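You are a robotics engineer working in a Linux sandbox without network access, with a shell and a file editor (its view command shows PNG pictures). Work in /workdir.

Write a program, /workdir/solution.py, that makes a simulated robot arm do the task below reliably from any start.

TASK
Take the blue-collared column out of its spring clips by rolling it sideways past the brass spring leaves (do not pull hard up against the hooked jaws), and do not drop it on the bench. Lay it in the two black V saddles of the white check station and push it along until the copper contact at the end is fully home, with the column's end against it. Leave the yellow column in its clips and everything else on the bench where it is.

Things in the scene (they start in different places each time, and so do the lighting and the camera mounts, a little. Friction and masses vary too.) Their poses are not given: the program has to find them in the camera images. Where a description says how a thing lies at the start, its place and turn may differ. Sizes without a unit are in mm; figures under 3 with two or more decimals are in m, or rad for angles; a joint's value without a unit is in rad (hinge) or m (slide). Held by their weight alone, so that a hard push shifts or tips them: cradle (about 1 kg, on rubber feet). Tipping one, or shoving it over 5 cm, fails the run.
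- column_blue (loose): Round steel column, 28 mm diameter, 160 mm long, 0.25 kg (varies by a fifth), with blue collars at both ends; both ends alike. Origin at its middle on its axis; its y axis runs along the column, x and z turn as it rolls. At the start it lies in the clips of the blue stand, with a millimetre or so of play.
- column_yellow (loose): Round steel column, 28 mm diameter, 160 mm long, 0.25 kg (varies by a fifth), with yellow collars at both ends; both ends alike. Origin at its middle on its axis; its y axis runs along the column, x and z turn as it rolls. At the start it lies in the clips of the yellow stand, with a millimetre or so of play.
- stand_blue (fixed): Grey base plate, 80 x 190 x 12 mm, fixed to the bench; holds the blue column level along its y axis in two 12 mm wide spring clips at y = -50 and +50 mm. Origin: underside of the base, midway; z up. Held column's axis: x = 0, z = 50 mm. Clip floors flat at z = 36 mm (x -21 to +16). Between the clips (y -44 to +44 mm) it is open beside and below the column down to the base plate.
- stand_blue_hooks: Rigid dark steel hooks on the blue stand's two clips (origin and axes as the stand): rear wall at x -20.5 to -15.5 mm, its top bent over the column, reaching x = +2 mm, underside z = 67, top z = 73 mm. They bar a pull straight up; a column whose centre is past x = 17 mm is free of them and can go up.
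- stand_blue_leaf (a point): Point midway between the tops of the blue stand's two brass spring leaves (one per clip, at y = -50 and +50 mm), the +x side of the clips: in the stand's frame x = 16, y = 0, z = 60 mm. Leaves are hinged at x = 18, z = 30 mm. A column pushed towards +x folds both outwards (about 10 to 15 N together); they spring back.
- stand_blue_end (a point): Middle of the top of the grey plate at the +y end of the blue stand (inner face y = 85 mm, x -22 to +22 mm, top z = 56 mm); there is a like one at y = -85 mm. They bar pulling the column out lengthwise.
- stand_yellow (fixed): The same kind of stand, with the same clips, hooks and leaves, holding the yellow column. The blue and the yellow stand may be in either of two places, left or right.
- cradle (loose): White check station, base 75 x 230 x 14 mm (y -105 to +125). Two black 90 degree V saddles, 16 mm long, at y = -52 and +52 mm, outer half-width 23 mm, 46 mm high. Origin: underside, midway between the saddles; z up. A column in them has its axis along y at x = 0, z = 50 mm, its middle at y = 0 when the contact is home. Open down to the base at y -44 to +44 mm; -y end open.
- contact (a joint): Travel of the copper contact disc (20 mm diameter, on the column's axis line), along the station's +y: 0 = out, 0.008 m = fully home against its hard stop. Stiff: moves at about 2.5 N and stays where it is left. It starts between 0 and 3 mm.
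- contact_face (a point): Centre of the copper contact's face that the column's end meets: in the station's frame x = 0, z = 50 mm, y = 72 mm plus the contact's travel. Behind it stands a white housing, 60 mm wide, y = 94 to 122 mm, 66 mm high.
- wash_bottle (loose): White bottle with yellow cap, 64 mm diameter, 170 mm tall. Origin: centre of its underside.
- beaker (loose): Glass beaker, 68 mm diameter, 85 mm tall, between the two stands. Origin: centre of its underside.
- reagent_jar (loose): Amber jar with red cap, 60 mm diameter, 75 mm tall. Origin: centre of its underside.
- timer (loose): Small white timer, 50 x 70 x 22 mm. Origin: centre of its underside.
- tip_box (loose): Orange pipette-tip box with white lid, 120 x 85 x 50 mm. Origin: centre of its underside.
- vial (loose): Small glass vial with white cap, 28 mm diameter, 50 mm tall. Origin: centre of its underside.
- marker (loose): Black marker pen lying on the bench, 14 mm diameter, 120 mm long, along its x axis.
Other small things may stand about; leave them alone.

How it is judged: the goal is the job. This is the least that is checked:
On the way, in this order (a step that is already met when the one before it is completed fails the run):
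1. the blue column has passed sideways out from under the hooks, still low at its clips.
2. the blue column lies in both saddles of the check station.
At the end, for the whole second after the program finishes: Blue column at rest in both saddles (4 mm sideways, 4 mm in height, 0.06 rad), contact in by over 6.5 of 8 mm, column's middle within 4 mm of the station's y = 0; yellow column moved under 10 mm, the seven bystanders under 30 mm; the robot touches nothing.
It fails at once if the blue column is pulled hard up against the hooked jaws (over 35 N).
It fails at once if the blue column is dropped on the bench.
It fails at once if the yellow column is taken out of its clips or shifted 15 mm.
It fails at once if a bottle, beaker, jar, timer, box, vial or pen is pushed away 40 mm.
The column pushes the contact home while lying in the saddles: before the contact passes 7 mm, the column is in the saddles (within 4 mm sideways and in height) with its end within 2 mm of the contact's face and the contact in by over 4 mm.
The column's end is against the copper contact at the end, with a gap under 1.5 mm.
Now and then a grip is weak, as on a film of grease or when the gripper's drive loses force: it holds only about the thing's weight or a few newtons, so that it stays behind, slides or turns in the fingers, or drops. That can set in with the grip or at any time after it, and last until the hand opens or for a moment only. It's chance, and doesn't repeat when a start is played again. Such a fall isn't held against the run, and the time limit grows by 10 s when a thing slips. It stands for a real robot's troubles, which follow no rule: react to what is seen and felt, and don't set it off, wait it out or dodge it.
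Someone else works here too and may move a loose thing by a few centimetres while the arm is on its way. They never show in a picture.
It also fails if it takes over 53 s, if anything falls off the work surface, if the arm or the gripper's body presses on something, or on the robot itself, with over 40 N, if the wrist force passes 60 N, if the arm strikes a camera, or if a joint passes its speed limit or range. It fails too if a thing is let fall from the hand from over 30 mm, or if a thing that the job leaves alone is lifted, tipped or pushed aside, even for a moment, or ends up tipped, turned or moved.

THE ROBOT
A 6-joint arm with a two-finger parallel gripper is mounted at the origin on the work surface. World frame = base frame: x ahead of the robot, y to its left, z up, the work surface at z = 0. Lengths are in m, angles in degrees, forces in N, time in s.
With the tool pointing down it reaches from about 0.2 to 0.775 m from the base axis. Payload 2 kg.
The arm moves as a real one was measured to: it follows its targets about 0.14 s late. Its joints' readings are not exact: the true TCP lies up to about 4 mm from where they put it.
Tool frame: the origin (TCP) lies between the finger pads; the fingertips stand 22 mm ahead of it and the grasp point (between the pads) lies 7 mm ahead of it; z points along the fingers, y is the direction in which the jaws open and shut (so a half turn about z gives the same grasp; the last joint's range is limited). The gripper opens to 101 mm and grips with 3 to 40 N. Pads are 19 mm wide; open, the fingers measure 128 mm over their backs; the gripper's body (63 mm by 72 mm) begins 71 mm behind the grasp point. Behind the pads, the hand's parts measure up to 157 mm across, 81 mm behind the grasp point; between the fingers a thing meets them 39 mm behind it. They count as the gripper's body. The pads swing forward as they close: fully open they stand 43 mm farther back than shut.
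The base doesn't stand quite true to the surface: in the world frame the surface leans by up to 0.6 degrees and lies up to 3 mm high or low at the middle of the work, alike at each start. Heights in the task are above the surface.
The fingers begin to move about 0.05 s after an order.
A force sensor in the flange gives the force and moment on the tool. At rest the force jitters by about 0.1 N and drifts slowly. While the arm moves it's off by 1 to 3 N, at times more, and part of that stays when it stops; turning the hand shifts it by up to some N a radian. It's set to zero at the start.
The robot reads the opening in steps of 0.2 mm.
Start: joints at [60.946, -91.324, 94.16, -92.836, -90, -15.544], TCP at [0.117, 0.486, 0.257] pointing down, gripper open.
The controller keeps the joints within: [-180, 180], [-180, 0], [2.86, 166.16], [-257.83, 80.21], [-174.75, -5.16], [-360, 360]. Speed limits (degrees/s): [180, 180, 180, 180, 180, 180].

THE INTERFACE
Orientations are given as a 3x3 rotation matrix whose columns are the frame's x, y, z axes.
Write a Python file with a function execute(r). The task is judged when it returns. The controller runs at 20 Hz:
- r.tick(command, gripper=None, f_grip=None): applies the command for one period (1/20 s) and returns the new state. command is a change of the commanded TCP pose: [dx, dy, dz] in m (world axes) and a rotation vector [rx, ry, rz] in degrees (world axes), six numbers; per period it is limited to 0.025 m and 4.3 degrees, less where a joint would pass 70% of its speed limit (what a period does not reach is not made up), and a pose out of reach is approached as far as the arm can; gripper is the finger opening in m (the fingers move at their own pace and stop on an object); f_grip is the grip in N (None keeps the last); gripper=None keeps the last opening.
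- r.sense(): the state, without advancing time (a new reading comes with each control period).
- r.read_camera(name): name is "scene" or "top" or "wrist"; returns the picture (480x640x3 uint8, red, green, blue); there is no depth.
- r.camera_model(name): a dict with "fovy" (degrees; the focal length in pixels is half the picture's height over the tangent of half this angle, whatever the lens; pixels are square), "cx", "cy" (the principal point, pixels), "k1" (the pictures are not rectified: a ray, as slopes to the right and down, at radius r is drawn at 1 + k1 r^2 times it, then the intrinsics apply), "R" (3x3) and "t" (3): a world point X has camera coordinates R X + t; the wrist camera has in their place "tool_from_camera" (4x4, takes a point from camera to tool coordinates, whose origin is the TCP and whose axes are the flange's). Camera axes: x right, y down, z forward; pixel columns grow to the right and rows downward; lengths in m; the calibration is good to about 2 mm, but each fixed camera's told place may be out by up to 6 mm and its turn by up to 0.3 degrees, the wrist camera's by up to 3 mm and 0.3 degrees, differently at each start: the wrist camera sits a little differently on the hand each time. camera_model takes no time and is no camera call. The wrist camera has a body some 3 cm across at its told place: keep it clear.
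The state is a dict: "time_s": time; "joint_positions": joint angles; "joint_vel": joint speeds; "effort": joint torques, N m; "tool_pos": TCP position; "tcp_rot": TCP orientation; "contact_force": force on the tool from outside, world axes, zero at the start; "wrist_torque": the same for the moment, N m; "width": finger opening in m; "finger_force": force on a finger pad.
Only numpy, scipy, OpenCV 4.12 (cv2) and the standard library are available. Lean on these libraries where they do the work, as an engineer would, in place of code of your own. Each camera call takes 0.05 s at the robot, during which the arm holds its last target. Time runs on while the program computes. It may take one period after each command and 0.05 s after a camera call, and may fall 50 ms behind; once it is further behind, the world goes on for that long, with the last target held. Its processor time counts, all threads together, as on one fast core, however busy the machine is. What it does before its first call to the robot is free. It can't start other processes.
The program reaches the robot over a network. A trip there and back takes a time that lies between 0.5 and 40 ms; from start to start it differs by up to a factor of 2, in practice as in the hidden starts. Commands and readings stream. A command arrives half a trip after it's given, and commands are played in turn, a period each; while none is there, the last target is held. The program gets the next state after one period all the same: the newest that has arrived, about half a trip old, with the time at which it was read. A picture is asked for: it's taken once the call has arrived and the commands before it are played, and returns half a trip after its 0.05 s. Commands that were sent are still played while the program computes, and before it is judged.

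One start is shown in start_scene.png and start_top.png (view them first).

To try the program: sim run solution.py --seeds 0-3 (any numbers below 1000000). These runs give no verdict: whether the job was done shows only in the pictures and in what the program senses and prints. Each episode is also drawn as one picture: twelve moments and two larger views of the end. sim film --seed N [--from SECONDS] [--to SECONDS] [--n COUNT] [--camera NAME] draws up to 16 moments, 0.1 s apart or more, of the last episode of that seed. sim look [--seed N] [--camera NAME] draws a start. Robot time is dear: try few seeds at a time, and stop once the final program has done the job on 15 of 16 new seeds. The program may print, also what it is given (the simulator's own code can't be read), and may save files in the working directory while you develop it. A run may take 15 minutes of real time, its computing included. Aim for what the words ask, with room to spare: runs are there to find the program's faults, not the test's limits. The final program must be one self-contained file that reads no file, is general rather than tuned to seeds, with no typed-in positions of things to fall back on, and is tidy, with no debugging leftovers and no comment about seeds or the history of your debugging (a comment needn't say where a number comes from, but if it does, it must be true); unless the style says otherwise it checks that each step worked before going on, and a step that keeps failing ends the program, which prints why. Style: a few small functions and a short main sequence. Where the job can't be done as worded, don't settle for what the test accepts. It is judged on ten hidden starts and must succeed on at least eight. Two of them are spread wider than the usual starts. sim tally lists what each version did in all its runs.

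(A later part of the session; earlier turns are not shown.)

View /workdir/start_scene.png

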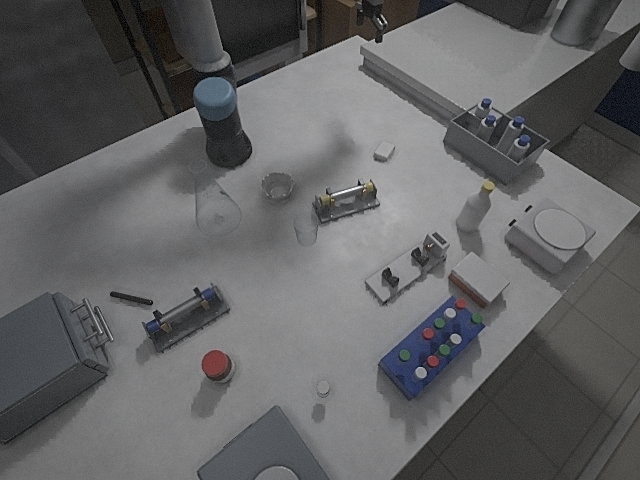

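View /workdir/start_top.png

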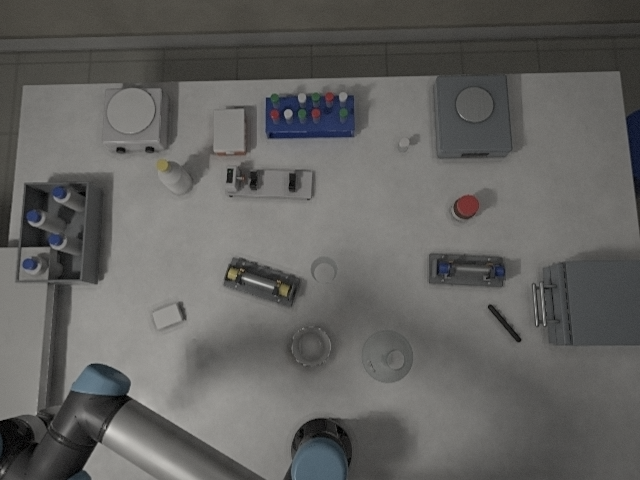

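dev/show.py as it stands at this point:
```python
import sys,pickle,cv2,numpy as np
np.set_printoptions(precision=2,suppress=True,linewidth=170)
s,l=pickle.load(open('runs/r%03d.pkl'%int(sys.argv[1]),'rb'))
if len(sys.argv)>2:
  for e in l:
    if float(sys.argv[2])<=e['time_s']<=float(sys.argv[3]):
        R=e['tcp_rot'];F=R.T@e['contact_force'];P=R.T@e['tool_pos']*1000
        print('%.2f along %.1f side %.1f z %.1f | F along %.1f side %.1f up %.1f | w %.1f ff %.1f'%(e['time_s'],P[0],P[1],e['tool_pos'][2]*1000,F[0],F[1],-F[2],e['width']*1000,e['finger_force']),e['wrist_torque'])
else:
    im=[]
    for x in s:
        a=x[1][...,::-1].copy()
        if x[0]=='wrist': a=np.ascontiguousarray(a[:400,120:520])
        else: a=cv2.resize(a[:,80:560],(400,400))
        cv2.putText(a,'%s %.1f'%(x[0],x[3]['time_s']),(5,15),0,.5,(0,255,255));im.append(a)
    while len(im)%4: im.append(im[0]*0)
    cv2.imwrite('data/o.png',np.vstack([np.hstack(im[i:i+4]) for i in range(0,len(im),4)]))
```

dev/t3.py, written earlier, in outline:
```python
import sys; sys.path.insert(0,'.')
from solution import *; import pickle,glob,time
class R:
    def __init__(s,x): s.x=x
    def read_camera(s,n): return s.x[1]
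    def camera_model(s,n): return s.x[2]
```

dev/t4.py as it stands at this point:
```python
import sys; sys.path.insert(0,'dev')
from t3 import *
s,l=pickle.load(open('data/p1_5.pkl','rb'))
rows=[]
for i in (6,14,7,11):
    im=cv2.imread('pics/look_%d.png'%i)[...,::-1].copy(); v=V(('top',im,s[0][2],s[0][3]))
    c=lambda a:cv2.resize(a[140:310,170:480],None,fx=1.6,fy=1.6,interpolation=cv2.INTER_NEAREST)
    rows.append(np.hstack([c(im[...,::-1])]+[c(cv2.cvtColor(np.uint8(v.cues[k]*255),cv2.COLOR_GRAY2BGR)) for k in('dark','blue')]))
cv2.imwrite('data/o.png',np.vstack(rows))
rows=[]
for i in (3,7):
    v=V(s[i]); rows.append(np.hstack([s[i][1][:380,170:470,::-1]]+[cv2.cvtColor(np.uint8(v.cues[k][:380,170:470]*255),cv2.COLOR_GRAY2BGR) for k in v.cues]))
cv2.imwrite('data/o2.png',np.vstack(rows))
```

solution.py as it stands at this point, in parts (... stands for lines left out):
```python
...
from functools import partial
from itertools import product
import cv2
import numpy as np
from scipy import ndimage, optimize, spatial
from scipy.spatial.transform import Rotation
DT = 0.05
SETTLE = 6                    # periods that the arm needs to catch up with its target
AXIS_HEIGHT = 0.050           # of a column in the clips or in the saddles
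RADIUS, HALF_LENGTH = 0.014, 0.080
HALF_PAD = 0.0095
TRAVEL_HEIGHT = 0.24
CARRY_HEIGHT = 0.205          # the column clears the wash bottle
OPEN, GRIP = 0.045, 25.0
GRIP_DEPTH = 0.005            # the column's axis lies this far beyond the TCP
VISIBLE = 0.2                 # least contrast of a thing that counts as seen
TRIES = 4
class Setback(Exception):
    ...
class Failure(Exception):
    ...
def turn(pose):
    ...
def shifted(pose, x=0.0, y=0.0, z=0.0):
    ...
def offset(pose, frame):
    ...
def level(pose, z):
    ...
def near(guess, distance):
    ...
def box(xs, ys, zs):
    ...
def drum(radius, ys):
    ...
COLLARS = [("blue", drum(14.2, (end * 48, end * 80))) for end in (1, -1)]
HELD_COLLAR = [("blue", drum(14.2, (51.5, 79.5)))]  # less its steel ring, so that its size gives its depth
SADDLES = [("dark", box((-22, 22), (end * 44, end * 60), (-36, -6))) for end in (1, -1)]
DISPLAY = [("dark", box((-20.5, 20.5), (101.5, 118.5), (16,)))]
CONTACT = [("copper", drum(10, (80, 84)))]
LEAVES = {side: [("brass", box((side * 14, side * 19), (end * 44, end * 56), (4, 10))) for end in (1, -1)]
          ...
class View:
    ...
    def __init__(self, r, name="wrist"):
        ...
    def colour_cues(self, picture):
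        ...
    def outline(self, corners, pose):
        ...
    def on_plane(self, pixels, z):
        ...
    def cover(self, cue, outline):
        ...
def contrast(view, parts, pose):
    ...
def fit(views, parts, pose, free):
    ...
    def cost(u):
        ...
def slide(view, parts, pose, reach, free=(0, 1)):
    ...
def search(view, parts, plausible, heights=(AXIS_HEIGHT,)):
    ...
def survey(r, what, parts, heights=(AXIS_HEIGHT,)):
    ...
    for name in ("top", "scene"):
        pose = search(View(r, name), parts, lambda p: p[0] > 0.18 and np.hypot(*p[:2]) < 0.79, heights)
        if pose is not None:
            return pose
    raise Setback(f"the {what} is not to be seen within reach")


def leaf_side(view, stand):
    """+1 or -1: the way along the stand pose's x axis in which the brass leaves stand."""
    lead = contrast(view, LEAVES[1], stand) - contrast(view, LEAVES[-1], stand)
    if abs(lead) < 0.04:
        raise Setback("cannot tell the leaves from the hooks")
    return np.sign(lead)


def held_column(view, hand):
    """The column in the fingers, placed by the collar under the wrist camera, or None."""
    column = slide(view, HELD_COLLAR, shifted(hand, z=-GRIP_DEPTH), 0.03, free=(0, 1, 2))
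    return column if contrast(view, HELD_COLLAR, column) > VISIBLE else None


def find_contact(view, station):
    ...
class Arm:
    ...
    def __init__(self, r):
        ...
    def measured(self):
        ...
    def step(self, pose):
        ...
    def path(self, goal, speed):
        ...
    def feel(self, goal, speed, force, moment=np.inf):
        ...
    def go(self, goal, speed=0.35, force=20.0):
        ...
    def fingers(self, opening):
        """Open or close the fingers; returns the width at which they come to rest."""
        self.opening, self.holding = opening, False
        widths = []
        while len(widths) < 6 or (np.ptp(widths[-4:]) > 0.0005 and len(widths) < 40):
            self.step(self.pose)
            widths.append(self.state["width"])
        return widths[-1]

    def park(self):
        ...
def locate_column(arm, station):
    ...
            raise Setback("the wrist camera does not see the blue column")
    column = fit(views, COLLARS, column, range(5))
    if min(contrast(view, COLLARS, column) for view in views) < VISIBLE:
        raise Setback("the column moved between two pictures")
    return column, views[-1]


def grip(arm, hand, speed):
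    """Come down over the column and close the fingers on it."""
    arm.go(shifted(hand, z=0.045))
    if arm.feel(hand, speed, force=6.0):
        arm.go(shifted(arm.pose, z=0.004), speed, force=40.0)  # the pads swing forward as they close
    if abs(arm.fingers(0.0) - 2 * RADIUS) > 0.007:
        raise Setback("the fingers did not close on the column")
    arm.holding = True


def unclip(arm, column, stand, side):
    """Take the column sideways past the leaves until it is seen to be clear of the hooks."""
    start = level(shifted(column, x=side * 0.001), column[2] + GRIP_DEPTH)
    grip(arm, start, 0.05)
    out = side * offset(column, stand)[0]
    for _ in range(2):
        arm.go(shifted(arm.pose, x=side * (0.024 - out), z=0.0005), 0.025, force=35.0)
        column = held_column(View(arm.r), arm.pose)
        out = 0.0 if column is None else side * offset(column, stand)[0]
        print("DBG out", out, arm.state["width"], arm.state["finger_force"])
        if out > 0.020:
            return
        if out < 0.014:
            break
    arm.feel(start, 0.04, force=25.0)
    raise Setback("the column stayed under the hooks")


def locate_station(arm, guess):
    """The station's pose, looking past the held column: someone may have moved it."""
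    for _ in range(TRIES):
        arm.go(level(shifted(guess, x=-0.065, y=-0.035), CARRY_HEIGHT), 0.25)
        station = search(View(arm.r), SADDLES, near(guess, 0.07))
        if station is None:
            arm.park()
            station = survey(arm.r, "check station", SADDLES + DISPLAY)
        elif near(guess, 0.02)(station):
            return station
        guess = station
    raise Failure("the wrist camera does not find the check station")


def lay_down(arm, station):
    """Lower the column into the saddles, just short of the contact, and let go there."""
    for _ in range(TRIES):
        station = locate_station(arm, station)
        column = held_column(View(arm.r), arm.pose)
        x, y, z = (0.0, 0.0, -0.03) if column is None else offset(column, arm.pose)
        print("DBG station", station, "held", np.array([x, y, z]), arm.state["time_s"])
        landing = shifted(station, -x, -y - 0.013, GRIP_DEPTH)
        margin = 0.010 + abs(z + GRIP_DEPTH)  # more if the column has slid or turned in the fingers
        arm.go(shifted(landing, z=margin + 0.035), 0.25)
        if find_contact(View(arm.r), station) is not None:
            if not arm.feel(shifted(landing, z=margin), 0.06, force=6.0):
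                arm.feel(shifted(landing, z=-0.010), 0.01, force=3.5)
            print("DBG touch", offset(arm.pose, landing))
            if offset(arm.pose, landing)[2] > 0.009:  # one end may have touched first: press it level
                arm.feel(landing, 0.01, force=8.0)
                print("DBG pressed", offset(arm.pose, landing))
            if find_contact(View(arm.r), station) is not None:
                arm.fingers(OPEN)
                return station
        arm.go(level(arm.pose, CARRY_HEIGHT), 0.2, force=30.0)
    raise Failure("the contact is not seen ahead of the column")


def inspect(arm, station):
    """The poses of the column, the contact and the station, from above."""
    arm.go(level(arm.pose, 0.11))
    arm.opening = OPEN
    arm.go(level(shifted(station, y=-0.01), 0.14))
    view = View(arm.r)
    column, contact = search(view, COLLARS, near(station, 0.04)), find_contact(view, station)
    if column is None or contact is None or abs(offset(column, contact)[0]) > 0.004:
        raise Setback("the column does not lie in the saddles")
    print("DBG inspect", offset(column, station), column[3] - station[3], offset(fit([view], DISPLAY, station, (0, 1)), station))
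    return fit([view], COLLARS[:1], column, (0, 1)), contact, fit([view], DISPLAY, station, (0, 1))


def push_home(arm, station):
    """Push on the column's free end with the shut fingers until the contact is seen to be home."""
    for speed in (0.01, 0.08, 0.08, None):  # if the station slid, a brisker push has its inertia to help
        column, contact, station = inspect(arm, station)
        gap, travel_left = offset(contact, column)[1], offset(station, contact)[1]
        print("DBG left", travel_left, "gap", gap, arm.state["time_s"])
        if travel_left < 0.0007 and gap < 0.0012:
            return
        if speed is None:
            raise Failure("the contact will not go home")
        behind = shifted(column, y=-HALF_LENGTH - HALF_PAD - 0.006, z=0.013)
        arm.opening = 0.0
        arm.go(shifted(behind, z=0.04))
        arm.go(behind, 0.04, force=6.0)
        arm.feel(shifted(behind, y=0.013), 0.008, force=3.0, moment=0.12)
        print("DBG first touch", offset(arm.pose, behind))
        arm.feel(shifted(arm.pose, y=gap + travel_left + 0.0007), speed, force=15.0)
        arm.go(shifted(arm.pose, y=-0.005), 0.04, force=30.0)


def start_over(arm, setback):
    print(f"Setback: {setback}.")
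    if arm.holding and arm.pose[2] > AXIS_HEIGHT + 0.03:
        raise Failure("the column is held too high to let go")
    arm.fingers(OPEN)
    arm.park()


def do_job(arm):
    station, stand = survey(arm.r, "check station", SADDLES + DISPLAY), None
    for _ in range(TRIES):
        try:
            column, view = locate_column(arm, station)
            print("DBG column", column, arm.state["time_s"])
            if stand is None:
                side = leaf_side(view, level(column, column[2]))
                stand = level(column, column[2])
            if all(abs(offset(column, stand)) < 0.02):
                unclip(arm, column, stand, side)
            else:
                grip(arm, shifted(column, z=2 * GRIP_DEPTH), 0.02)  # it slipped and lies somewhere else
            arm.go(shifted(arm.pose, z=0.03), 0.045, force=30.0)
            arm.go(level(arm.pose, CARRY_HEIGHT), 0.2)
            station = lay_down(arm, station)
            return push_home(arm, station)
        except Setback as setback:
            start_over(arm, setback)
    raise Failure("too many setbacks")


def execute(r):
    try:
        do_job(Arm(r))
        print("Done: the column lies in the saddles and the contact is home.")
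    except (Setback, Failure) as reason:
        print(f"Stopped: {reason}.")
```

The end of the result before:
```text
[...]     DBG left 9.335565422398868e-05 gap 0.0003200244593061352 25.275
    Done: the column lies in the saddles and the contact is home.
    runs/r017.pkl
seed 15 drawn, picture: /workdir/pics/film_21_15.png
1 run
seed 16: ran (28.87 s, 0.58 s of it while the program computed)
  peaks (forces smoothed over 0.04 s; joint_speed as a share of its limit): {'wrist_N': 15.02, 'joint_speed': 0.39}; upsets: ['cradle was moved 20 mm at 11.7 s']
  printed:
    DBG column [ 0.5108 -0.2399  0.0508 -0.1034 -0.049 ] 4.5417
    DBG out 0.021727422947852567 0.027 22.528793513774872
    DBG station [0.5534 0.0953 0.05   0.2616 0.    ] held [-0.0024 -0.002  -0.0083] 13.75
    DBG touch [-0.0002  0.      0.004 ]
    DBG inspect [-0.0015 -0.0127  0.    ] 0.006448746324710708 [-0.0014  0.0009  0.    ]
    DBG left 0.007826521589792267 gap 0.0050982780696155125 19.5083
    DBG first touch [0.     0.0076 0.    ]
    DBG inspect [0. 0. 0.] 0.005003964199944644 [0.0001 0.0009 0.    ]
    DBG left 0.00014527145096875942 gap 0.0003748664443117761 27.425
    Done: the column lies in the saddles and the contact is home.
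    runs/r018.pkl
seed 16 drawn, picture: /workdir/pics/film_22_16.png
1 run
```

```bash
cd /workdir; python3 dev/show.py 16; python3 dev/show.py 16 7 11.5 | awk 'NR%3==0'; echo;python3 dev/show.py 16 16 20 | awk 'NR%3==0'
```

View /workdir/data/o.png

```text
7.13 along -386.4 side 316.9 z 53.8 | F along 0.2 side -0.3 up 0.7 | w 27.8 ff 3.6 [-0.04  0.09 -0.03]
7.28 along -386.4 side 316.9 z 53.8 | F along 0.1 side 0.1 up 0.6 | w 27.8 ff 3.6 [-0.    0.07 -0.02]
7.43 along -386.3 side 317.2 z 53.8 | F along 0.1 side -3.1 up 1.4 | w 27.8 ff 3.7 [-0.14  0.94 -0.01]
7.58 along -386.3 side 319.7 z 53.8 | F along 0.2 side -3.5 up 0.9 | w 27.8 ff 3.7 [-0.23  1.18 -0.01]
7.73 along -386.3 side 322.9 z 53.8 | F along 0.3 side -6.8 up 1.5 | w 27.8 ff 4.0 [-0.4   2.14 -0.01]
7.88 along -386.4 side 326.2 z 53.9 | F along 0.5 side -9.4 up 3.5 | w 27.8 ff 4.6 [-0.56  2.91 -0.  ]
8.03 along -386.3 side 329.8 z 53.9 | F along 0.8 side -8.9 up 2.6 | w 31.0 ff 4.7 [-0.62  2.95  0.  ]
8.18 along -386.3 side 333.3 z 54.0 | F along 0.9 side -9.1 up 1.6 | w 35.2 ff 4.9 [-0.63  3.04 -0.01]
8.33 along -386.3 side 336.9 z 54.0 | F along 0.2 side -10.2 up 2.6 | w 40.4 ff 4.9 [-0.6   3.04 -0.01]
8.48 along -386.3 side 339.4 z 54.1 | F along 0.2 side -9.7 up 2.7 | w 43.8 ff 4.9 [-0.65  3.01 -0.01]
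8.63 along -386.3 side 339.9 z 54.1 | F along 0.3 side -10.2 up 2.6 | w 44.4 ff 4.9 [-0.64  3.06 -0.01]
8.85 along -386.3 side 340.4 z 54.1 | F along 0.3 side -10.3 up 2.6 | w 45.0 ff 4.9 [-0.64  3.11 -0.01]
9.00 along -386.3 side 343.0 z 54.3 | F along 0.1 side -9.8 up 2.3 | w 48.6 ff 4.9 [-0.54  3.09 -0.01]
9.15 along -386.4 side 346.5 z 54.6 | F along -0.2 side -8.7 up 2.2 | w 50.8 ff 4.4 [-0.62  2.76  0.02]
9.30 along -386.4 side 348.2 z 54.7 | F along -0.3 side -8.2 up 2.6 | w 50.8 ff 4.0 [-0.6   2.47  0.01]
9.52 along -386.4 side 348.5 z 54.7 | F along -0.4 side -8.0 up 2.5 | w 50.8 ff 3.9 [-0.58  2.44  0.01]
9.67 along -386.2 side 348.5 z 56.5 | F along -0.3 side -5.9 up -1.0 | w 50.0 ff 3.3 [-0.55  1.96  0.  ]
9.82 along -386.2 side 348.5 z 62.1 | F along -0.3 side -5.7 up -0.7 | w 44.6 ff 3.2 [-0.52  1.92  0.  ]
9.97 along -386.3 side 348.6 z 68.5 | F along -0.2 side -5.7 up -0.4 | w 42.0 ff 2.9 [-0.45  1.81 -0.01]
10.12 along -386.3 side 348.7 z 75.0 | F along -0.8 side -4.9 up 1.1 | w 36.0 ff 2.7 [-0.4   1.73  0.  ]
10.27 along -386.4 side 348.8 z 81.4 | F along 0.3 side -4.0 up 3.2 | w 27.6 ff 4.9 [-0.21  0.93  0.05]
10.42 along -386.6 side 349.0 z 84.4 | F along -0.6 side -3.1 up 1.9 | w 27.8 ff 3.5 [-0.25  1.04  0.02]
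10.57 along -386.5 side 349.0 z 84.8 | F along -0.6 side -2.9 up 1.9 | w 27.8 ff 3.5 [-0.32  0.99  0.01]
10.72 along -386.3 side 348.9 z 87.8 | F along 0.0 side -1.1 up 0.3 | w 27.8 ff 3.4 [-0.14  0.62  0.01]
10.87 along -385.9 side 349.0 z 101.7 | F along 0.5 side 0.9 up -4.7 | w 27.6 ff 3.5 [0.01 0.01 0.01]
11.02 along -386.2 side 349.2 z 126.5 | F along 0.9 side 1.3 up -2.8 | w 27.6 ff 3.6 [-0.   -0.01  0.01]
11.17 along -386.4 side 349.2 z 153.9 | F along -1.0 side 0.6 up -2.1 | w 27.6 ff 3.6 [-0.01 -0.01 -0.  ]
11.32 along -386.5 side 349.3 z 180.6 | F along 0.1 side 0.7 up -1.7 | w 27.6 ff 3.6 [-0.   -0.01 -0.  ]
11.47 along -386.5 side 349.3 z 198.4 | F along 0.1 side 0.2 up -2.8 | w 27.6 ff 3.6 [0. 0. 0.]

16.13 along -5.4 side 701.2 z 83.5 | F along 0.4 side -0.3 up -2.7 | w 27.6 ff 3.6 [-0.02 -0.   -0.01]
16.28 along -5.4 side 701.2 z 82.3 | F along 0.4 side 0.0 up -2.7 | w 27.6 ff 3.6 [-0.01  0.   -0.  ]
16.43 along -5.4 side 701.2 z 80.9 | F along -0.3 side 0.3 up -2.7 | w 27.6 ff 3.6 [-0.    0.    0.01]
16.58 along -5.4 side 701.2 z 79.4 | F along 0.3 side -0.1 up -2.8 | w 27.6 ff 3.6 [-0. -0. -0.]
16.73 along -5.4 side 701.2 z 77.9 | F along 0.1 side 0.4 up -2.4 | w 27.6 ff 3.6 [-0.01  0.01 -0.01]
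16.88 along -5.4 side 701.2 z 76.4 | F along -0.4 side 0.0 up -2.2 | w 27.6 ff 3.6 [ 0.    0.01 -0.  ]
17.03 along -5.4 side 701.2 z 74.9 | F along 0.2 side 0.0 up -2.4 | w 27.6 ff 3.6 [-0.01  0.02 -0.  ]
17.18 along -5.4 side 701.2 z 73.4 | F along 0.3 side 0.3 up -2.4 | w 27.6 ff 3.6 [-0.  0.  0.]
17.33 along -5.4 side 701.2 z 71.9 | F along 0.7 side -0.3 up -1.7 | w 27.6 ff 3.6 [ 0.03  0.12 -0.04]
17.48 along -5.5 side 701.3 z 71.3 | F along 1.0 side -4.5 up 6.0 | w 27.8 ff 3.9 [ 0.33  1.52 -0.01]
17.63 along -5.6 side 701.2 z 71.4 | F along 1.0 side -1.5 up -0.1 | w 27.8 ff 3.3 [ 0.29  0.54 -0.  ]
17.78 along -5.6 side 701.2 z 71.4 | F along 1.0 side -1.5 up -0.0 | w 27.8 ff 3.4 [ 0.31  0.52 -0.01]
17.93 along -5.7 side 701.3 z 71.1 | F along 1.4 side -5.2 up 7.6 | w 27.8 ff 3.8 [ 0.47  1.74 -0.01]
18.08 along -5.7 side 701.3 z 69.9 | F along 0.6 side -4.7 up 7.4 | w 27.8 ff 3.9 [0.21 1.8  0.01]
18.23 along -5.7 side 701.3 z 68.5 | F along 0.1 side -4.8 up 7.3 | w 27.8 ff 3.9 [0.13 1.8  0.02]
18.38 along -5.7 side 701.3 z 67.0 | F along -0.3 side -4.9 up 6.8 | w 27.8 ff 3.9 [0.08 1.8  0.01]
18.53 along -5.7 side 701.3 z 65.5 | F along 0.0 side -4.9 up 7.3 | w 27.8 ff 3.9 [0.06 1.79 0.02]
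18.68 along -5.7 side 701.3 z 64.1 | F along -0.1 side -4.9 up 7.5 | w 27.8 ff 3.9 [0.05 1.8  0.02]
18.83 along -5.7 side 701.3 z 62.6 | F along -0.2 side -5.4 up 7.1 | w 27.8 ff 3.9 [0.03 1.81 0.02]
18.98 along -5.7 side 701.3 z 61.1 | F along -0.4 side -5.4 up 7.3 | w 27.8 ff 3.9 [0.02 1.8  0.02]
19.13 along -5.6 side 701.3 z 59.7 | F along -0.1 side -5.6 up 7.2 | w 27.8 ff 3.9 [0.02 1.81 0.02]
19.28 along -5.6 side 701.3 z 58.2 | F along -0.4 side -5.3 up 7.3 | w 27.8 ff 3.9 [0.   1.82 0.  ]
19.43 along -5.6 side 701.3 z 56.7 | F along 0.0 side -5.2 up 7.3 | w 27.8 ff 3.9 [0.01 1.81 0.01]
19.58 along -5.6 side 701.3 z 55.7 | F along -0.0 side -5.4 up 7.4 | w 27.8 ff 3.9 [0.01 1.79 0.01]
19.73 along -5.6 side 701.3 z 55.5 | F along -0.0 side -5.3 up 7.3 | w 27.8 ff 3.9 [0.01 1.81 0.01]
19.95 along -5.5 side 701.5 z 55.2 | F along 0.2 side 0.1 up 0.3 | w 36.2 ff 0.0 [-0.    0.01  0.01]
```

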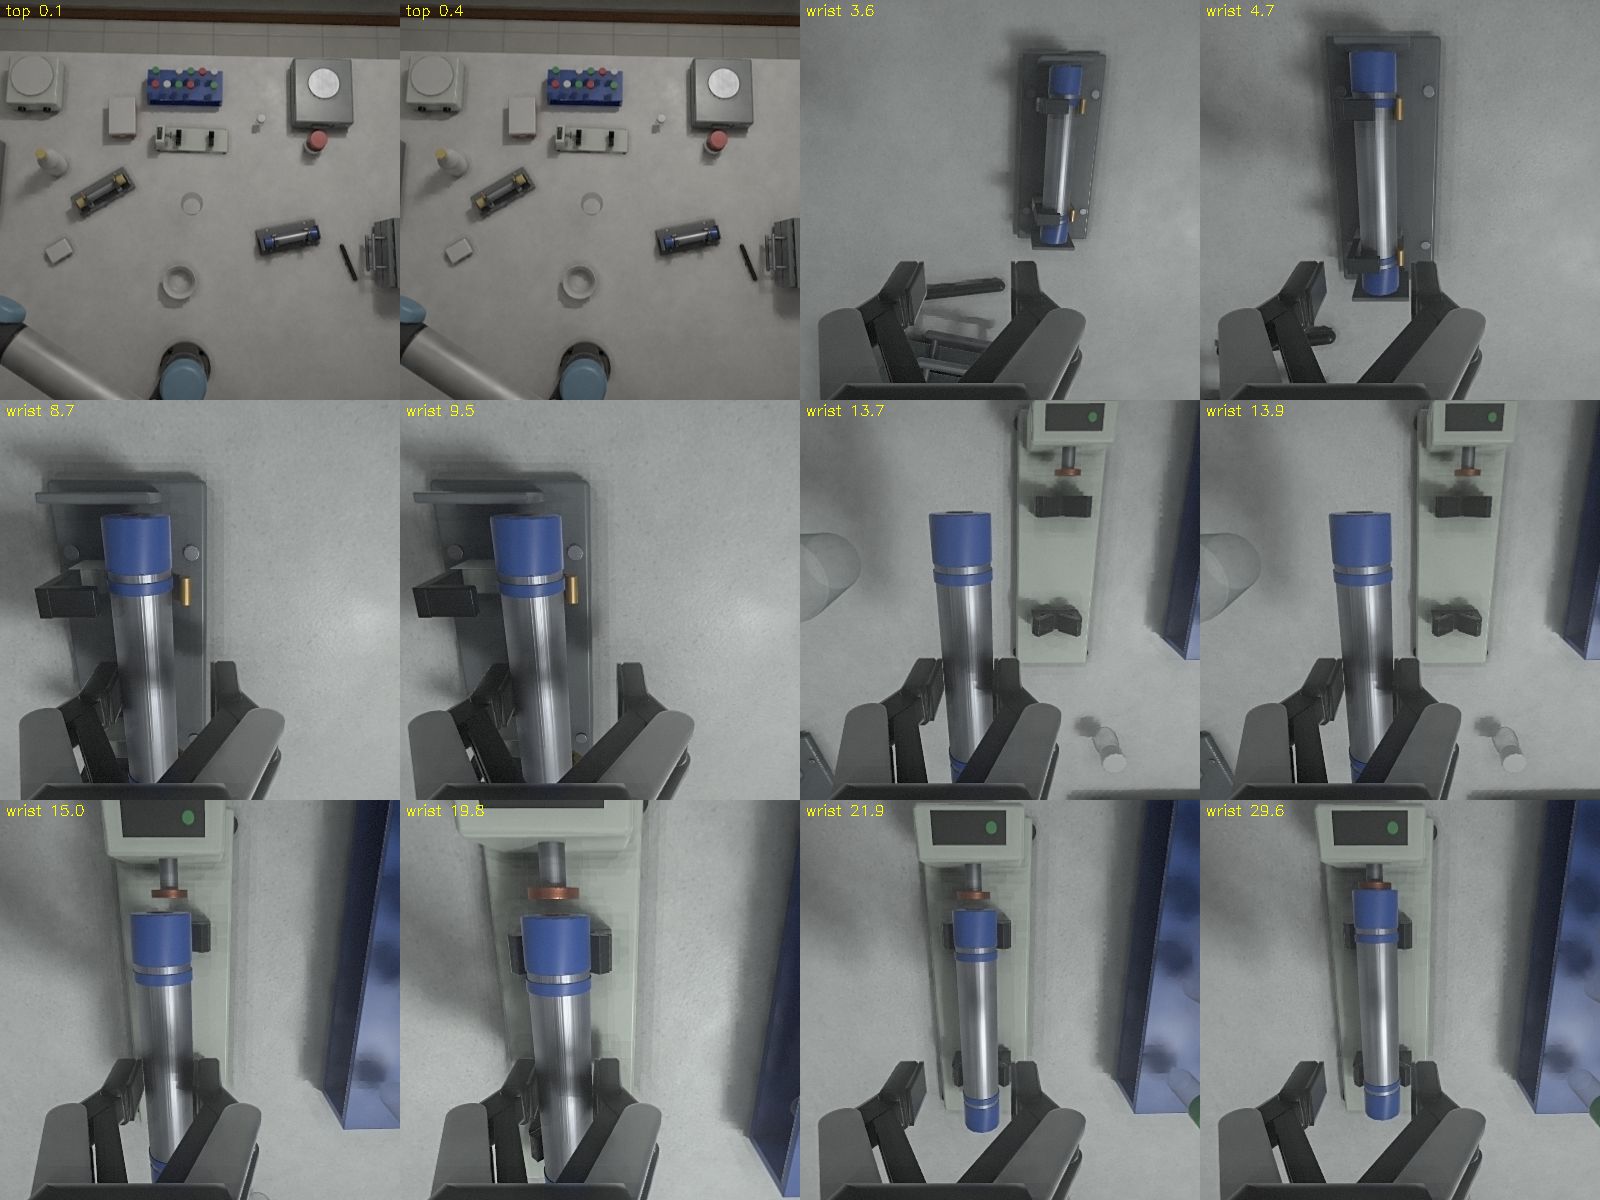

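```bash
cd /workdir; python3 - <<'E'
s=open('solution.py').read()
def rep(a,b,n=1):
    global s
    assert s.count(a)==n,a
    s=s.replace(a,b)
rep('''        """Open or close the fingers; returns the width at which they come to rest."""''','''        """Open or close the fingers and wait until they are at rest."""''')
rep('''        return widths[-1]

''','''
    def grips_firmly(self):
        return abs(self.state["width"] - 2 * RADIUS) < 0.006 and self.state["finger_force"] > GRIP / 2

''')
a=s.index('def leaf_side');b=s.index('def held_column')
s=s[:a]+'''def find_stand(view, column):
    """The stand's pose, and the way (+1 or -1) along its x axis in which the brass leaves stand."""
    stand = level(column, column[2])
    lead = contrast(view, LEAVES[1], stand) - contrast(view, LEAVES[-1], stand)
    if abs(lead) < 0.04:
        raise Setback("cannot tell the leaves from the hooks")
    return stand, np.sign(lead)


'''+s[b:]
s=s[:s.index('def grip(arm')]+'''def grip(arm, hand, speed):
    """Come down over the column and close the fingers on it."""
    arm.go(shifted(hand, z=0.045))
    if arm.feel(hand, speed, force=6.0):
        arm.go(shifted(arm.pose, z=0.004), speed, force=40.0)  # the pads swing forward as they close
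    arm.fingers(0.0)
    if not arm.grips_firmly():
        raise Setback("the fingers have no firm hold on the column")
    arm.holding = True


def unclip(arm, column, stand, side):
    """Take the column sideways past the leaves until it is seen to be clear of the hooks."""
    start = level(shifted(column, x=side * 0.001), column[2] + GRIP_DEPTH)
    grip(arm, start, 0.05)
    out = side * offset(column, stand)[0]
    for _ in range(2):
        arm.go(shifted(arm.pose, x=side * (0.024 - out), z=0.0005), 0.025, force=35.0)
        column = held_column(View(arm.r), arm.pose)
        if column is None or not arm.grips_firmly():
            break
        out = side * offset(column, stand)[0]
        if out > 0.020:
            return
    arm.feel(start, 0.04, force=25.0)
    raise Setback("the column did not come out of the clips")


def pick_up(arm, column, stand, side):
    """Lift the column out of its clips, or from wherever it lies after a slip."""
    if all(abs(offset(column, stand)) < 0.02):
        unclip(arm, column, stand, side)
    else:
        grip(arm, shifted(column, z=2 * GRIP_DEPTH), 0.02)
    arm.go(shifted(arm.pose, z=0.03), 0.045, force=30.0)
    arm.go(level(arm.pose, CARRY_HEIGHT), 0.2)


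def locate_station(arm, guess):
    """The station's pose, looking past the held column: someone may have moved it."""
    for _ in range(TRIES):
        arm.go(level(shifted(guess, x=-0.065, y=-0.035), CARRY_HEIGHT), 0.25)
        station = search(View(arm.r), SADDLES, near(guess, 0.07))
        if station is None:
            arm.park()
            station = survey(arm.r, "check station", SADDLES + DISPLAY)
        elif near(guess, 0.02)(station):
            return station
        guess = station
    raise Failure("the wrist camera does not find the check station")


def touch_down(arm, landing, margin):
    """Lower the held column, slowly over the last `margin`, until it bears on the saddles."""
    if not arm.feel(shifted(landing, z=margin), 0.06, force=6.0):
        arm.feel(shifted(landing, z=-0.010), 0.01, force=3.5)
    if offset(arm.pose, landing)[2] > 0.009:  # one end may have touched first: press it level
        arm.feel(landing, 0.01, force=8.0)


def lay_down(arm, station):
    """Lay the column in the saddles, just short of the contact. Returns the station's pose."""
    for _ in range(TRIES):
        station = locate_station(arm, station)
        column = held_column(View(arm.r), arm.pose)
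        x, y, z = (0.0, 0.0, -0.03) if column is None else offset(column, arm.pose)
        landing = shifted(station, -x, -y - 0.013, GRIP_DEPTH)
        margin = 0.010 + abs(z + GRIP_DEPTH)  # more if the column has slid or turned in the fingers
        arm.go(shifted(landing, z=margin + 0.035), 0.25)
        if find_contact(View(arm.r), station) is not None:
            touch_down(arm, landing, margin)
            if find_contact(View(arm.r), station) is not None:
                arm.fingers(OPEN)
                return station
        arm.go(level(arm.pose, CARRY_HEIGHT), 0.2, force=30.0)
    raise Failure("the contact is not seen ahead of the column")


def inspect(arm, station):
    """The poses of the column, the contact and the station, from above."""
    arm.go(level(arm.pose, 0.11))
    arm.opening = OPEN
    arm.go(level(shifted(station, y=-0.01), 0.14))
    view = View(arm.r)
    column, contact = search(view, COLLARS, near(station, 0.04)), find_contact(view, station)
    if column is None or contact is None or abs(offset(column, contact)[0]) > 0.004:
        raise Setback("the column does not lie in the saddles")
    return fit([view], COLLARS[:1], column, (0, 1)), contact, fit([view], DISPLAY, station, (0, 1))


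def push(arm, column, stroke, speed):
    """Feel for the column's free end with the shut fingers, and push it along from there."""
    behind = shifted(column, y=-HALF_LENGTH - HALF_PAD - 0.007, z=0.013)
    arm.opening = 0.0
    arm.go(shifted(behind, z=0.04))
    arm.go(behind, 0.04, force=6.0)
    arm.feel(shifted(behind, y=0.014), 0.008, force=3.0, moment=0.12)
    arm.feel(shifted(arm.pose, y=stroke), speed, force=15.0)
    arm.go(shifted(arm.pose, y=-0.005), 0.04, force=30.0)


def push_home(arm, station):
    """Push until the contact is seen to be home with the column against it."""
    speeds = [0.01, 0.08, 0.08]  # if the station slides instead, a brisker push has its inertia to help
    while True:
        column, contact, station = inspect(arm, station)
        gap, travel_left = offset(contact, column)[1], offset(station, contact)[1]
        print(f"Seen: the contact {travel_left * 1000:.1f} mm from home, the column {gap * 1000:.1f} mm from it.")
        if travel_left < 0.0007 and gap < 0.0012:
            return
        if not speeds:
            raise Failure("the contact will not go home")
        push(arm, column, gap + travel_left + 0.0007, speeds.pop(0))


def start_over(arm, setback):
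    print(f"Setback: {setback}.")
    if arm.holding and arm.pose[2] > AXIS_HEIGHT + 0.03:
        raise Failure("the column is held too high to let go")
    arm.fingers(OPEN)
    arm.park()


def do_job(arm):
    station, stand = survey(arm.r, "check station", SADDLES + DISPLAY), None
    for _ in range(TRIES):
        try:
            column, view = locate_column(arm, station)
            stand = stand or find_stand(view, column)
            pick_up(arm, column, *stand)
            station = lay_down(arm, station)
            return push_home(arm, station)
        except Setback as setback:
            start_over(arm, setback)
    raise Failure("too many setbacks")


def execute(r):
    try:
        do_job(Arm(r))
        print("Done: the column lies in the saddles and the contact is home.")
    except (Setback, Failure) as reason:
        print(f"Stopped: {reason}.")
'''
open('solution.py','w').write(s)
E
for s in $(seq 200 239); do sim look --seed $s --camera top; done > data/looks.txt
cat > dev/t9.py <<'E'
import sys; sys.path.insert(0,'dev')
from t3 import *
np.set_printoptions(precision=3)
s,l=pickle.load(open('data/p1_5.pkl','rb'))
fs=['pics/look_%d.png'%i for i in [2]+list(range(4,16))]+[x.split()[-1] for x in open('data/looks.txt')]
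ok=lambda p: p[0] > 0.18 and np.hypot(*p[:2]) < 0.79
tiles=[]
for f in fs:
    im=cv2.imread(f);v=V(('top',im[...,::-1].copy(),s[0][2],s[0][3]));o=f[-7:-4]
    import solution;solution.VISIBLE=0
    for parts,h in ((COLLARS,(.05,.014)),(SADDLES+DISPLAY,(.05,))):
        p=search(v,parts,ok,h);q=search(v,parts,lambda x:ok(x) and np.hypot(*(x-p)[:2])>.03,h)
        o+=' | %s %.2f 2nd %s'%(p[:4],contrast(v,parts,p),'-' if q is None else '%.2f %s'%(contrast(v,parts,q),q[:2]))
        for c,k in parts: cv2.polylines(im,[np.int32(v.outline(k,p))],True,(0,255,0))
    print(o);tiles.append(cv2.resize(im[110:370,100:560],None,fx=.7,fy=.7,interpolation=cv2.INTER_AREA))
tiles=tiles[13:];cv2.imwrite('data/o.png',np.vstack([np.hstack(tiles[i:i+5]) for i in range(0,40,5)]))
E
python3 dev/t9.py
```

View /workdir/data/o.png

```text
k_2 | [ 0.501  0.2    0.05  -0.284] 0.50 2nd - | [ 0.59 -0.1   0.05 -0.14] 0.61 2nd 0.09 [ 0.32  -0.366]
k_4 | [ 0.531 -0.355  0.05  -3.135] 0.52 2nd - | [ 0.653 -0.014  0.05  -0.341] 0.54 2nd 0.19 [0.733 0.126]
k_5 | [ 0.544  0.157  0.05  -0.285] 0.51 2nd - | [ 0.629 -0.123  0.05   0.075] 0.52 2nd 0.14 [0.519 0.124]
k_6 | [ 0.373 -0.276  0.05  -0.13 ] 0.53 2nd - | [0.637 0.126 0.05  0.02 ] 0.53 2nd 0.19 [0.491 0.277]
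k_7 | [ 0.549  0.32   0.05  -0.114] 0.34 2nd - | [ 0.524 -0.022  0.05   0.046] 0.45 2nd 0.10 [0.551 0.328]
k_8 | [ 0.474 -0.165  0.05  -0.211] 0.45 2nd - | [ 0.635  0.013  0.05  -0.22 ] 0.36 2nd 0.13 [ 0.522 -0.08 ]
k_9 | [ 0.522  0.414  0.05  -3.024] 0.45 2nd - | [0.614 0.007 0.05  0.201] 0.51 2nd 0.10 [ 0.372 -0.322]
_10 | [ 0.533 -0.298  0.05  -2.971] 0.53 2nd - | [ 0.681  0.009  0.05  -0.131] 0.54 2nd 0.19 [0.461 0.639]
_11 | [ 0.426  0.229  0.05  -0.256] 0.32 2nd - | [ 0.702 -0.06   0.05  -0.213] 0.50 2nd 0.19 [0.197 0.615]
_12 | [ 0.535  0.273  0.05  -0.303] 0.55 2nd - | [ 0.533 -0.067  0.05   0.277] 0.50 2nd 0.17 [0.468 0.622]
_13 | [ 0.512 -0.146  0.05  -0.231] 0.47 2nd - | [0.701 0.034 0.05  0.068] 0.55 2nd 0.25 [ 0.503 -0.103]
_14 | [ 0.499 -0.19   0.05  -0.159] 0.40 2nd - | [ 0.586  0.033  0.05  -0.155] 0.41 2nd 0.11 [0.595 0.201]
_15 | [ 0.392 -0.295  0.05  -2.962] 0.44 2nd - | [ 0.72  -0.008  0.05  -0.077] 0.52 2nd 0.25 [0.514 0.301]
_16 | [ 0.367  0.383  0.05  -0.192] 0.52 2nd - | [ 0.66   0.079  0.05  -0.268] 0.56 2nd 0.10 [ 0.492 -0.144]
_17 | [ 0.469  0.137  0.05  -3.119] 0.49 2nd - | [0.641 0.091 0.05  0.152] 0.53 2nd 0.25 [ 0.481 -0.298]
_18 | [ 0.474  0.185  0.05  -3.047] 0.48 2nd - | [ 0.67  -0.022  0.05  -0.257] 0.51 2nd 0.09 [ 0.344 -0.256]
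_19 | [ 0.357  0.289  0.05  -0.164] 0.51 2nd - | [0.695 0.074 0.05  0.149] 0.50 2nd 0.15 [ 0.379 -0.381]
_20 | [ 0.475  0.237  0.05  -0.183] 0.39 2nd - | [ 0.636 -0.043  0.05  -0.027] 0.42 2nd 0.08 [ 0.293 -0.488]
_21 | [ 0.445  0.1    0.05  -0.189] 0.39 2nd - | [ 0.612 -0.033  0.05  -0.196] 0.54 2nd 0.17 [ 0.537 -0.337]
_22 | [ 0.559  0.229  0.05  -0.103] 0.45 2nd - | [ 0.702 -0.011  0.05   0.042] 0.47 2nd 0.10 [ 0.512 -0.215]
_23 | [ 0.399  0.372  0.05  -3.11 ] 0.47 2nd - | [ 0.634  0.003  0.05  -0.121] 0.53 2nd 0.18 [ 0.413 -0.068]
_24 | [ 0.576  0.332  0.05  -0.022] 0.46 2nd 0.14 [0.182 0.6  ] | [ 0.705  0.062  0.05  -0.33 ] 0.57 2nd 0.14 [ 0.379 -0.475]
_25 | [ 0.5   -0.353  0.05  -0.289] 0.44 2nd - | [ 0.487 -0.312  0.05   2.781] 0.20 2nd 0.16 [ 0.465 -0.371]
_26 | [ 0.478 -0.148  0.05  -3.076] 0.43 2nd - | [0.659 0.028 0.05  0.261] 0.47 2nd 0.17 [0.339 0.186]
_27 | [ 0.476  0.325  0.05  -3.107] 0.51 2nd - | [ 0.6    0.04   0.05  -0.299] 0.60 2nd 0.12 [ 0.411 -0.322]
_28 | [ 0.484 -0.208  0.05  -2.987] 0.34 2nd - | [ 0.635 -0.068  0.05  -0.128] 0.38 2nd 0.13 [ 0.47 -0.24]
_29 | [ 0.488 -0.303  0.05  -0.118] 0.38 2nd - | [ 0.529  0.111  0.05  -0.102] 0.43 2nd 0.12 [ 0.414 -0.372]
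_30 | [ 0.52   0.231  0.05  -2.939] 0.38 2nd - | [0.688 0.064 0.05  0.001] 0.41 2nd 0.16 [ 0.279 -0.517]
_31 | [ 0.454  0.255  0.05  -2.874] 0.50 2nd - | [ 0.504 -0.012  0.05   0.203] 0.49 2nd 0.13 [0.743 0.175]
_32 | [ 0.421  0.282  0.05  -3.124] 0.49 2nd 0.08 [0.184 0.559] | [ 0.595  0.034  0.05  -0.095] 0.55 2nd 0.19 [ 0.437 -0.161]
_33 | [ 0.487  0.289  0.05  -3.061] 0.50 2nd - | [ 0.679 -0.061  0.05   0.046] 0.58 2nd 0.08 [0.473 0.248]
_34 | [ 0.486  0.318  0.05  -3.079] 0.49 2nd - | [ 0.699 -0.065  0.05  -0.043] 0.57 2nd 0.23 [0.473 0.269]
_35 | [ 0.399 -0.331  0.05  -2.841] 0.38 2nd - | [ 0.618 -0.017  0.05   0.25 ] 0.27 2nd 0.18 [ 0.404 -0.334]
_36 | [ 0.499 -0.278  0.05  -2.905] 0.39 2nd - | [ 0.629 -0.088  0.05  -0.022] 0.39 2nd 0.10 [0.48  0.614]
_37 | [ 0.492  0.283  0.05  -3.031] 0.30 2nd - | [ 0.627 -0.047  0.05   0.225] 0.41 2nd 0.08 [0.457 0.603]
_38 | [ 0.544 -0.246  0.05  -2.953] 0.36 2nd - | [0.642 0.057 0.05  0.105] 0.29 2nd 0.14 [0.77 0.14]
_39 | [ 0.582 -0.268  0.05  -0.126] 0.51 2nd - | [0.633 0.045 0.05  0.094] 0.57 2nd 0.25 [0.449 0.275]
_40 | [ 0.51  -0.25   0.05  -0.263] 0.40 2nd - | [0.607 0.11  0.05  0.078] 0.39 2nd 0.15 [ 0.478 -0.267]
_41 | [ 0.469  0.3    0.05  -0.205] 0.38 2nd - | [ 0.633 -0.051  0.05   0.168] 0.48 2nd 0.25 [0.455 0.333]
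_42 | [ 0.507  0.28   0.05  -2.946] 0.39 2nd - | [ 0.685 -0.017  0.05  -0.277] 0.47 2nd 0.18 [0.481 0.303]
_43 | [ 0.46  -0.194  0.05  -0.088] 0.32 2nd - | [ 0.68  -0.055  0.05   0.037] 0.42 2nd 0.10 [ 0.316 -0.525]
_44 | [ 0.528  0.264  0.05  -0.153] 0.40 2nd - | [0.716 0.006 0.05  0.23 ] 0.45 2nd 0.17 [0.513 0.294]
_45 | [ 0.366  0.322  0.05  -0.11 ] 0.34 2nd - | [0.65  0.043 0.05  0.17 ] 0.45 2nd 0.18 [0.17  0.603]
_46 | [ 0.543 -0.207  0.05  -2.864] 0.55 2nd - | [ 0.62   0.065  0.05  -0.023] 0.49 2nd 0.21 [ 0.293 -0.479]
_47 | [ 0.522 -0.208  0.05  -0.089] 0.32 2nd - | [0.63  0.062 0.05  0.149] 0.43 2nd 0.13 [0.67 0.19]
_48 | [ 0.463 -0.348  0.05  -0.153] 0.52 2nd - | [ 0.603 -0.061  0.05  -0.049] 0.52 2nd 0.16 [0.469 0.272]
_49 | [ 0.535 -0.173  0.05  -0.052] 0.48 2nd - | [ 0.625  0.088  0.05  -0.024] 0.57 2nd 0.19 [0.182 0.601]
_50 | [ 0.615  0.33   0.05  -0.172] 0.45 2nd - | [ 0.622 -0.124  0.05   0.216] 0.54 2nd 0.19 [0.194 0.605]
_51 | [ 0.381 -0.243  0.05  -0.279] 0.47 2nd - | [0.544 0.015 0.05  0.198] 0.45 2nd 0.12 [0.778 0.143]
_52 | [ 0.52  -0.274  0.05  -3.023] 0.48 2nd - | [ 0.7   -0.078  0.05  -0.094] 0.44 2nd 0.08 [ 0.326 -0.519]
_53 | [ 0.489  0.181  0.05  -3.019] 0.47 2nd - | [ 0.641 -0.03   0.05  -0.247] 0.58 2nd 0.28 [ 0.566 -0.256]
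_54 | [ 0.433  0.328  0.05  -3.136] 0.44 2nd - | [ 0.698  0.093  0.05  -0.334] 0.40 2nd 0.21 [ 0.509 -0.087]
_55 | [ 0.54   0.167  0.05  -0.072] 0.45 2nd - | [ 0.573 -0.106  0.05  -0.215] 0.54 2nd 0.21 [0.523 0.194]
```

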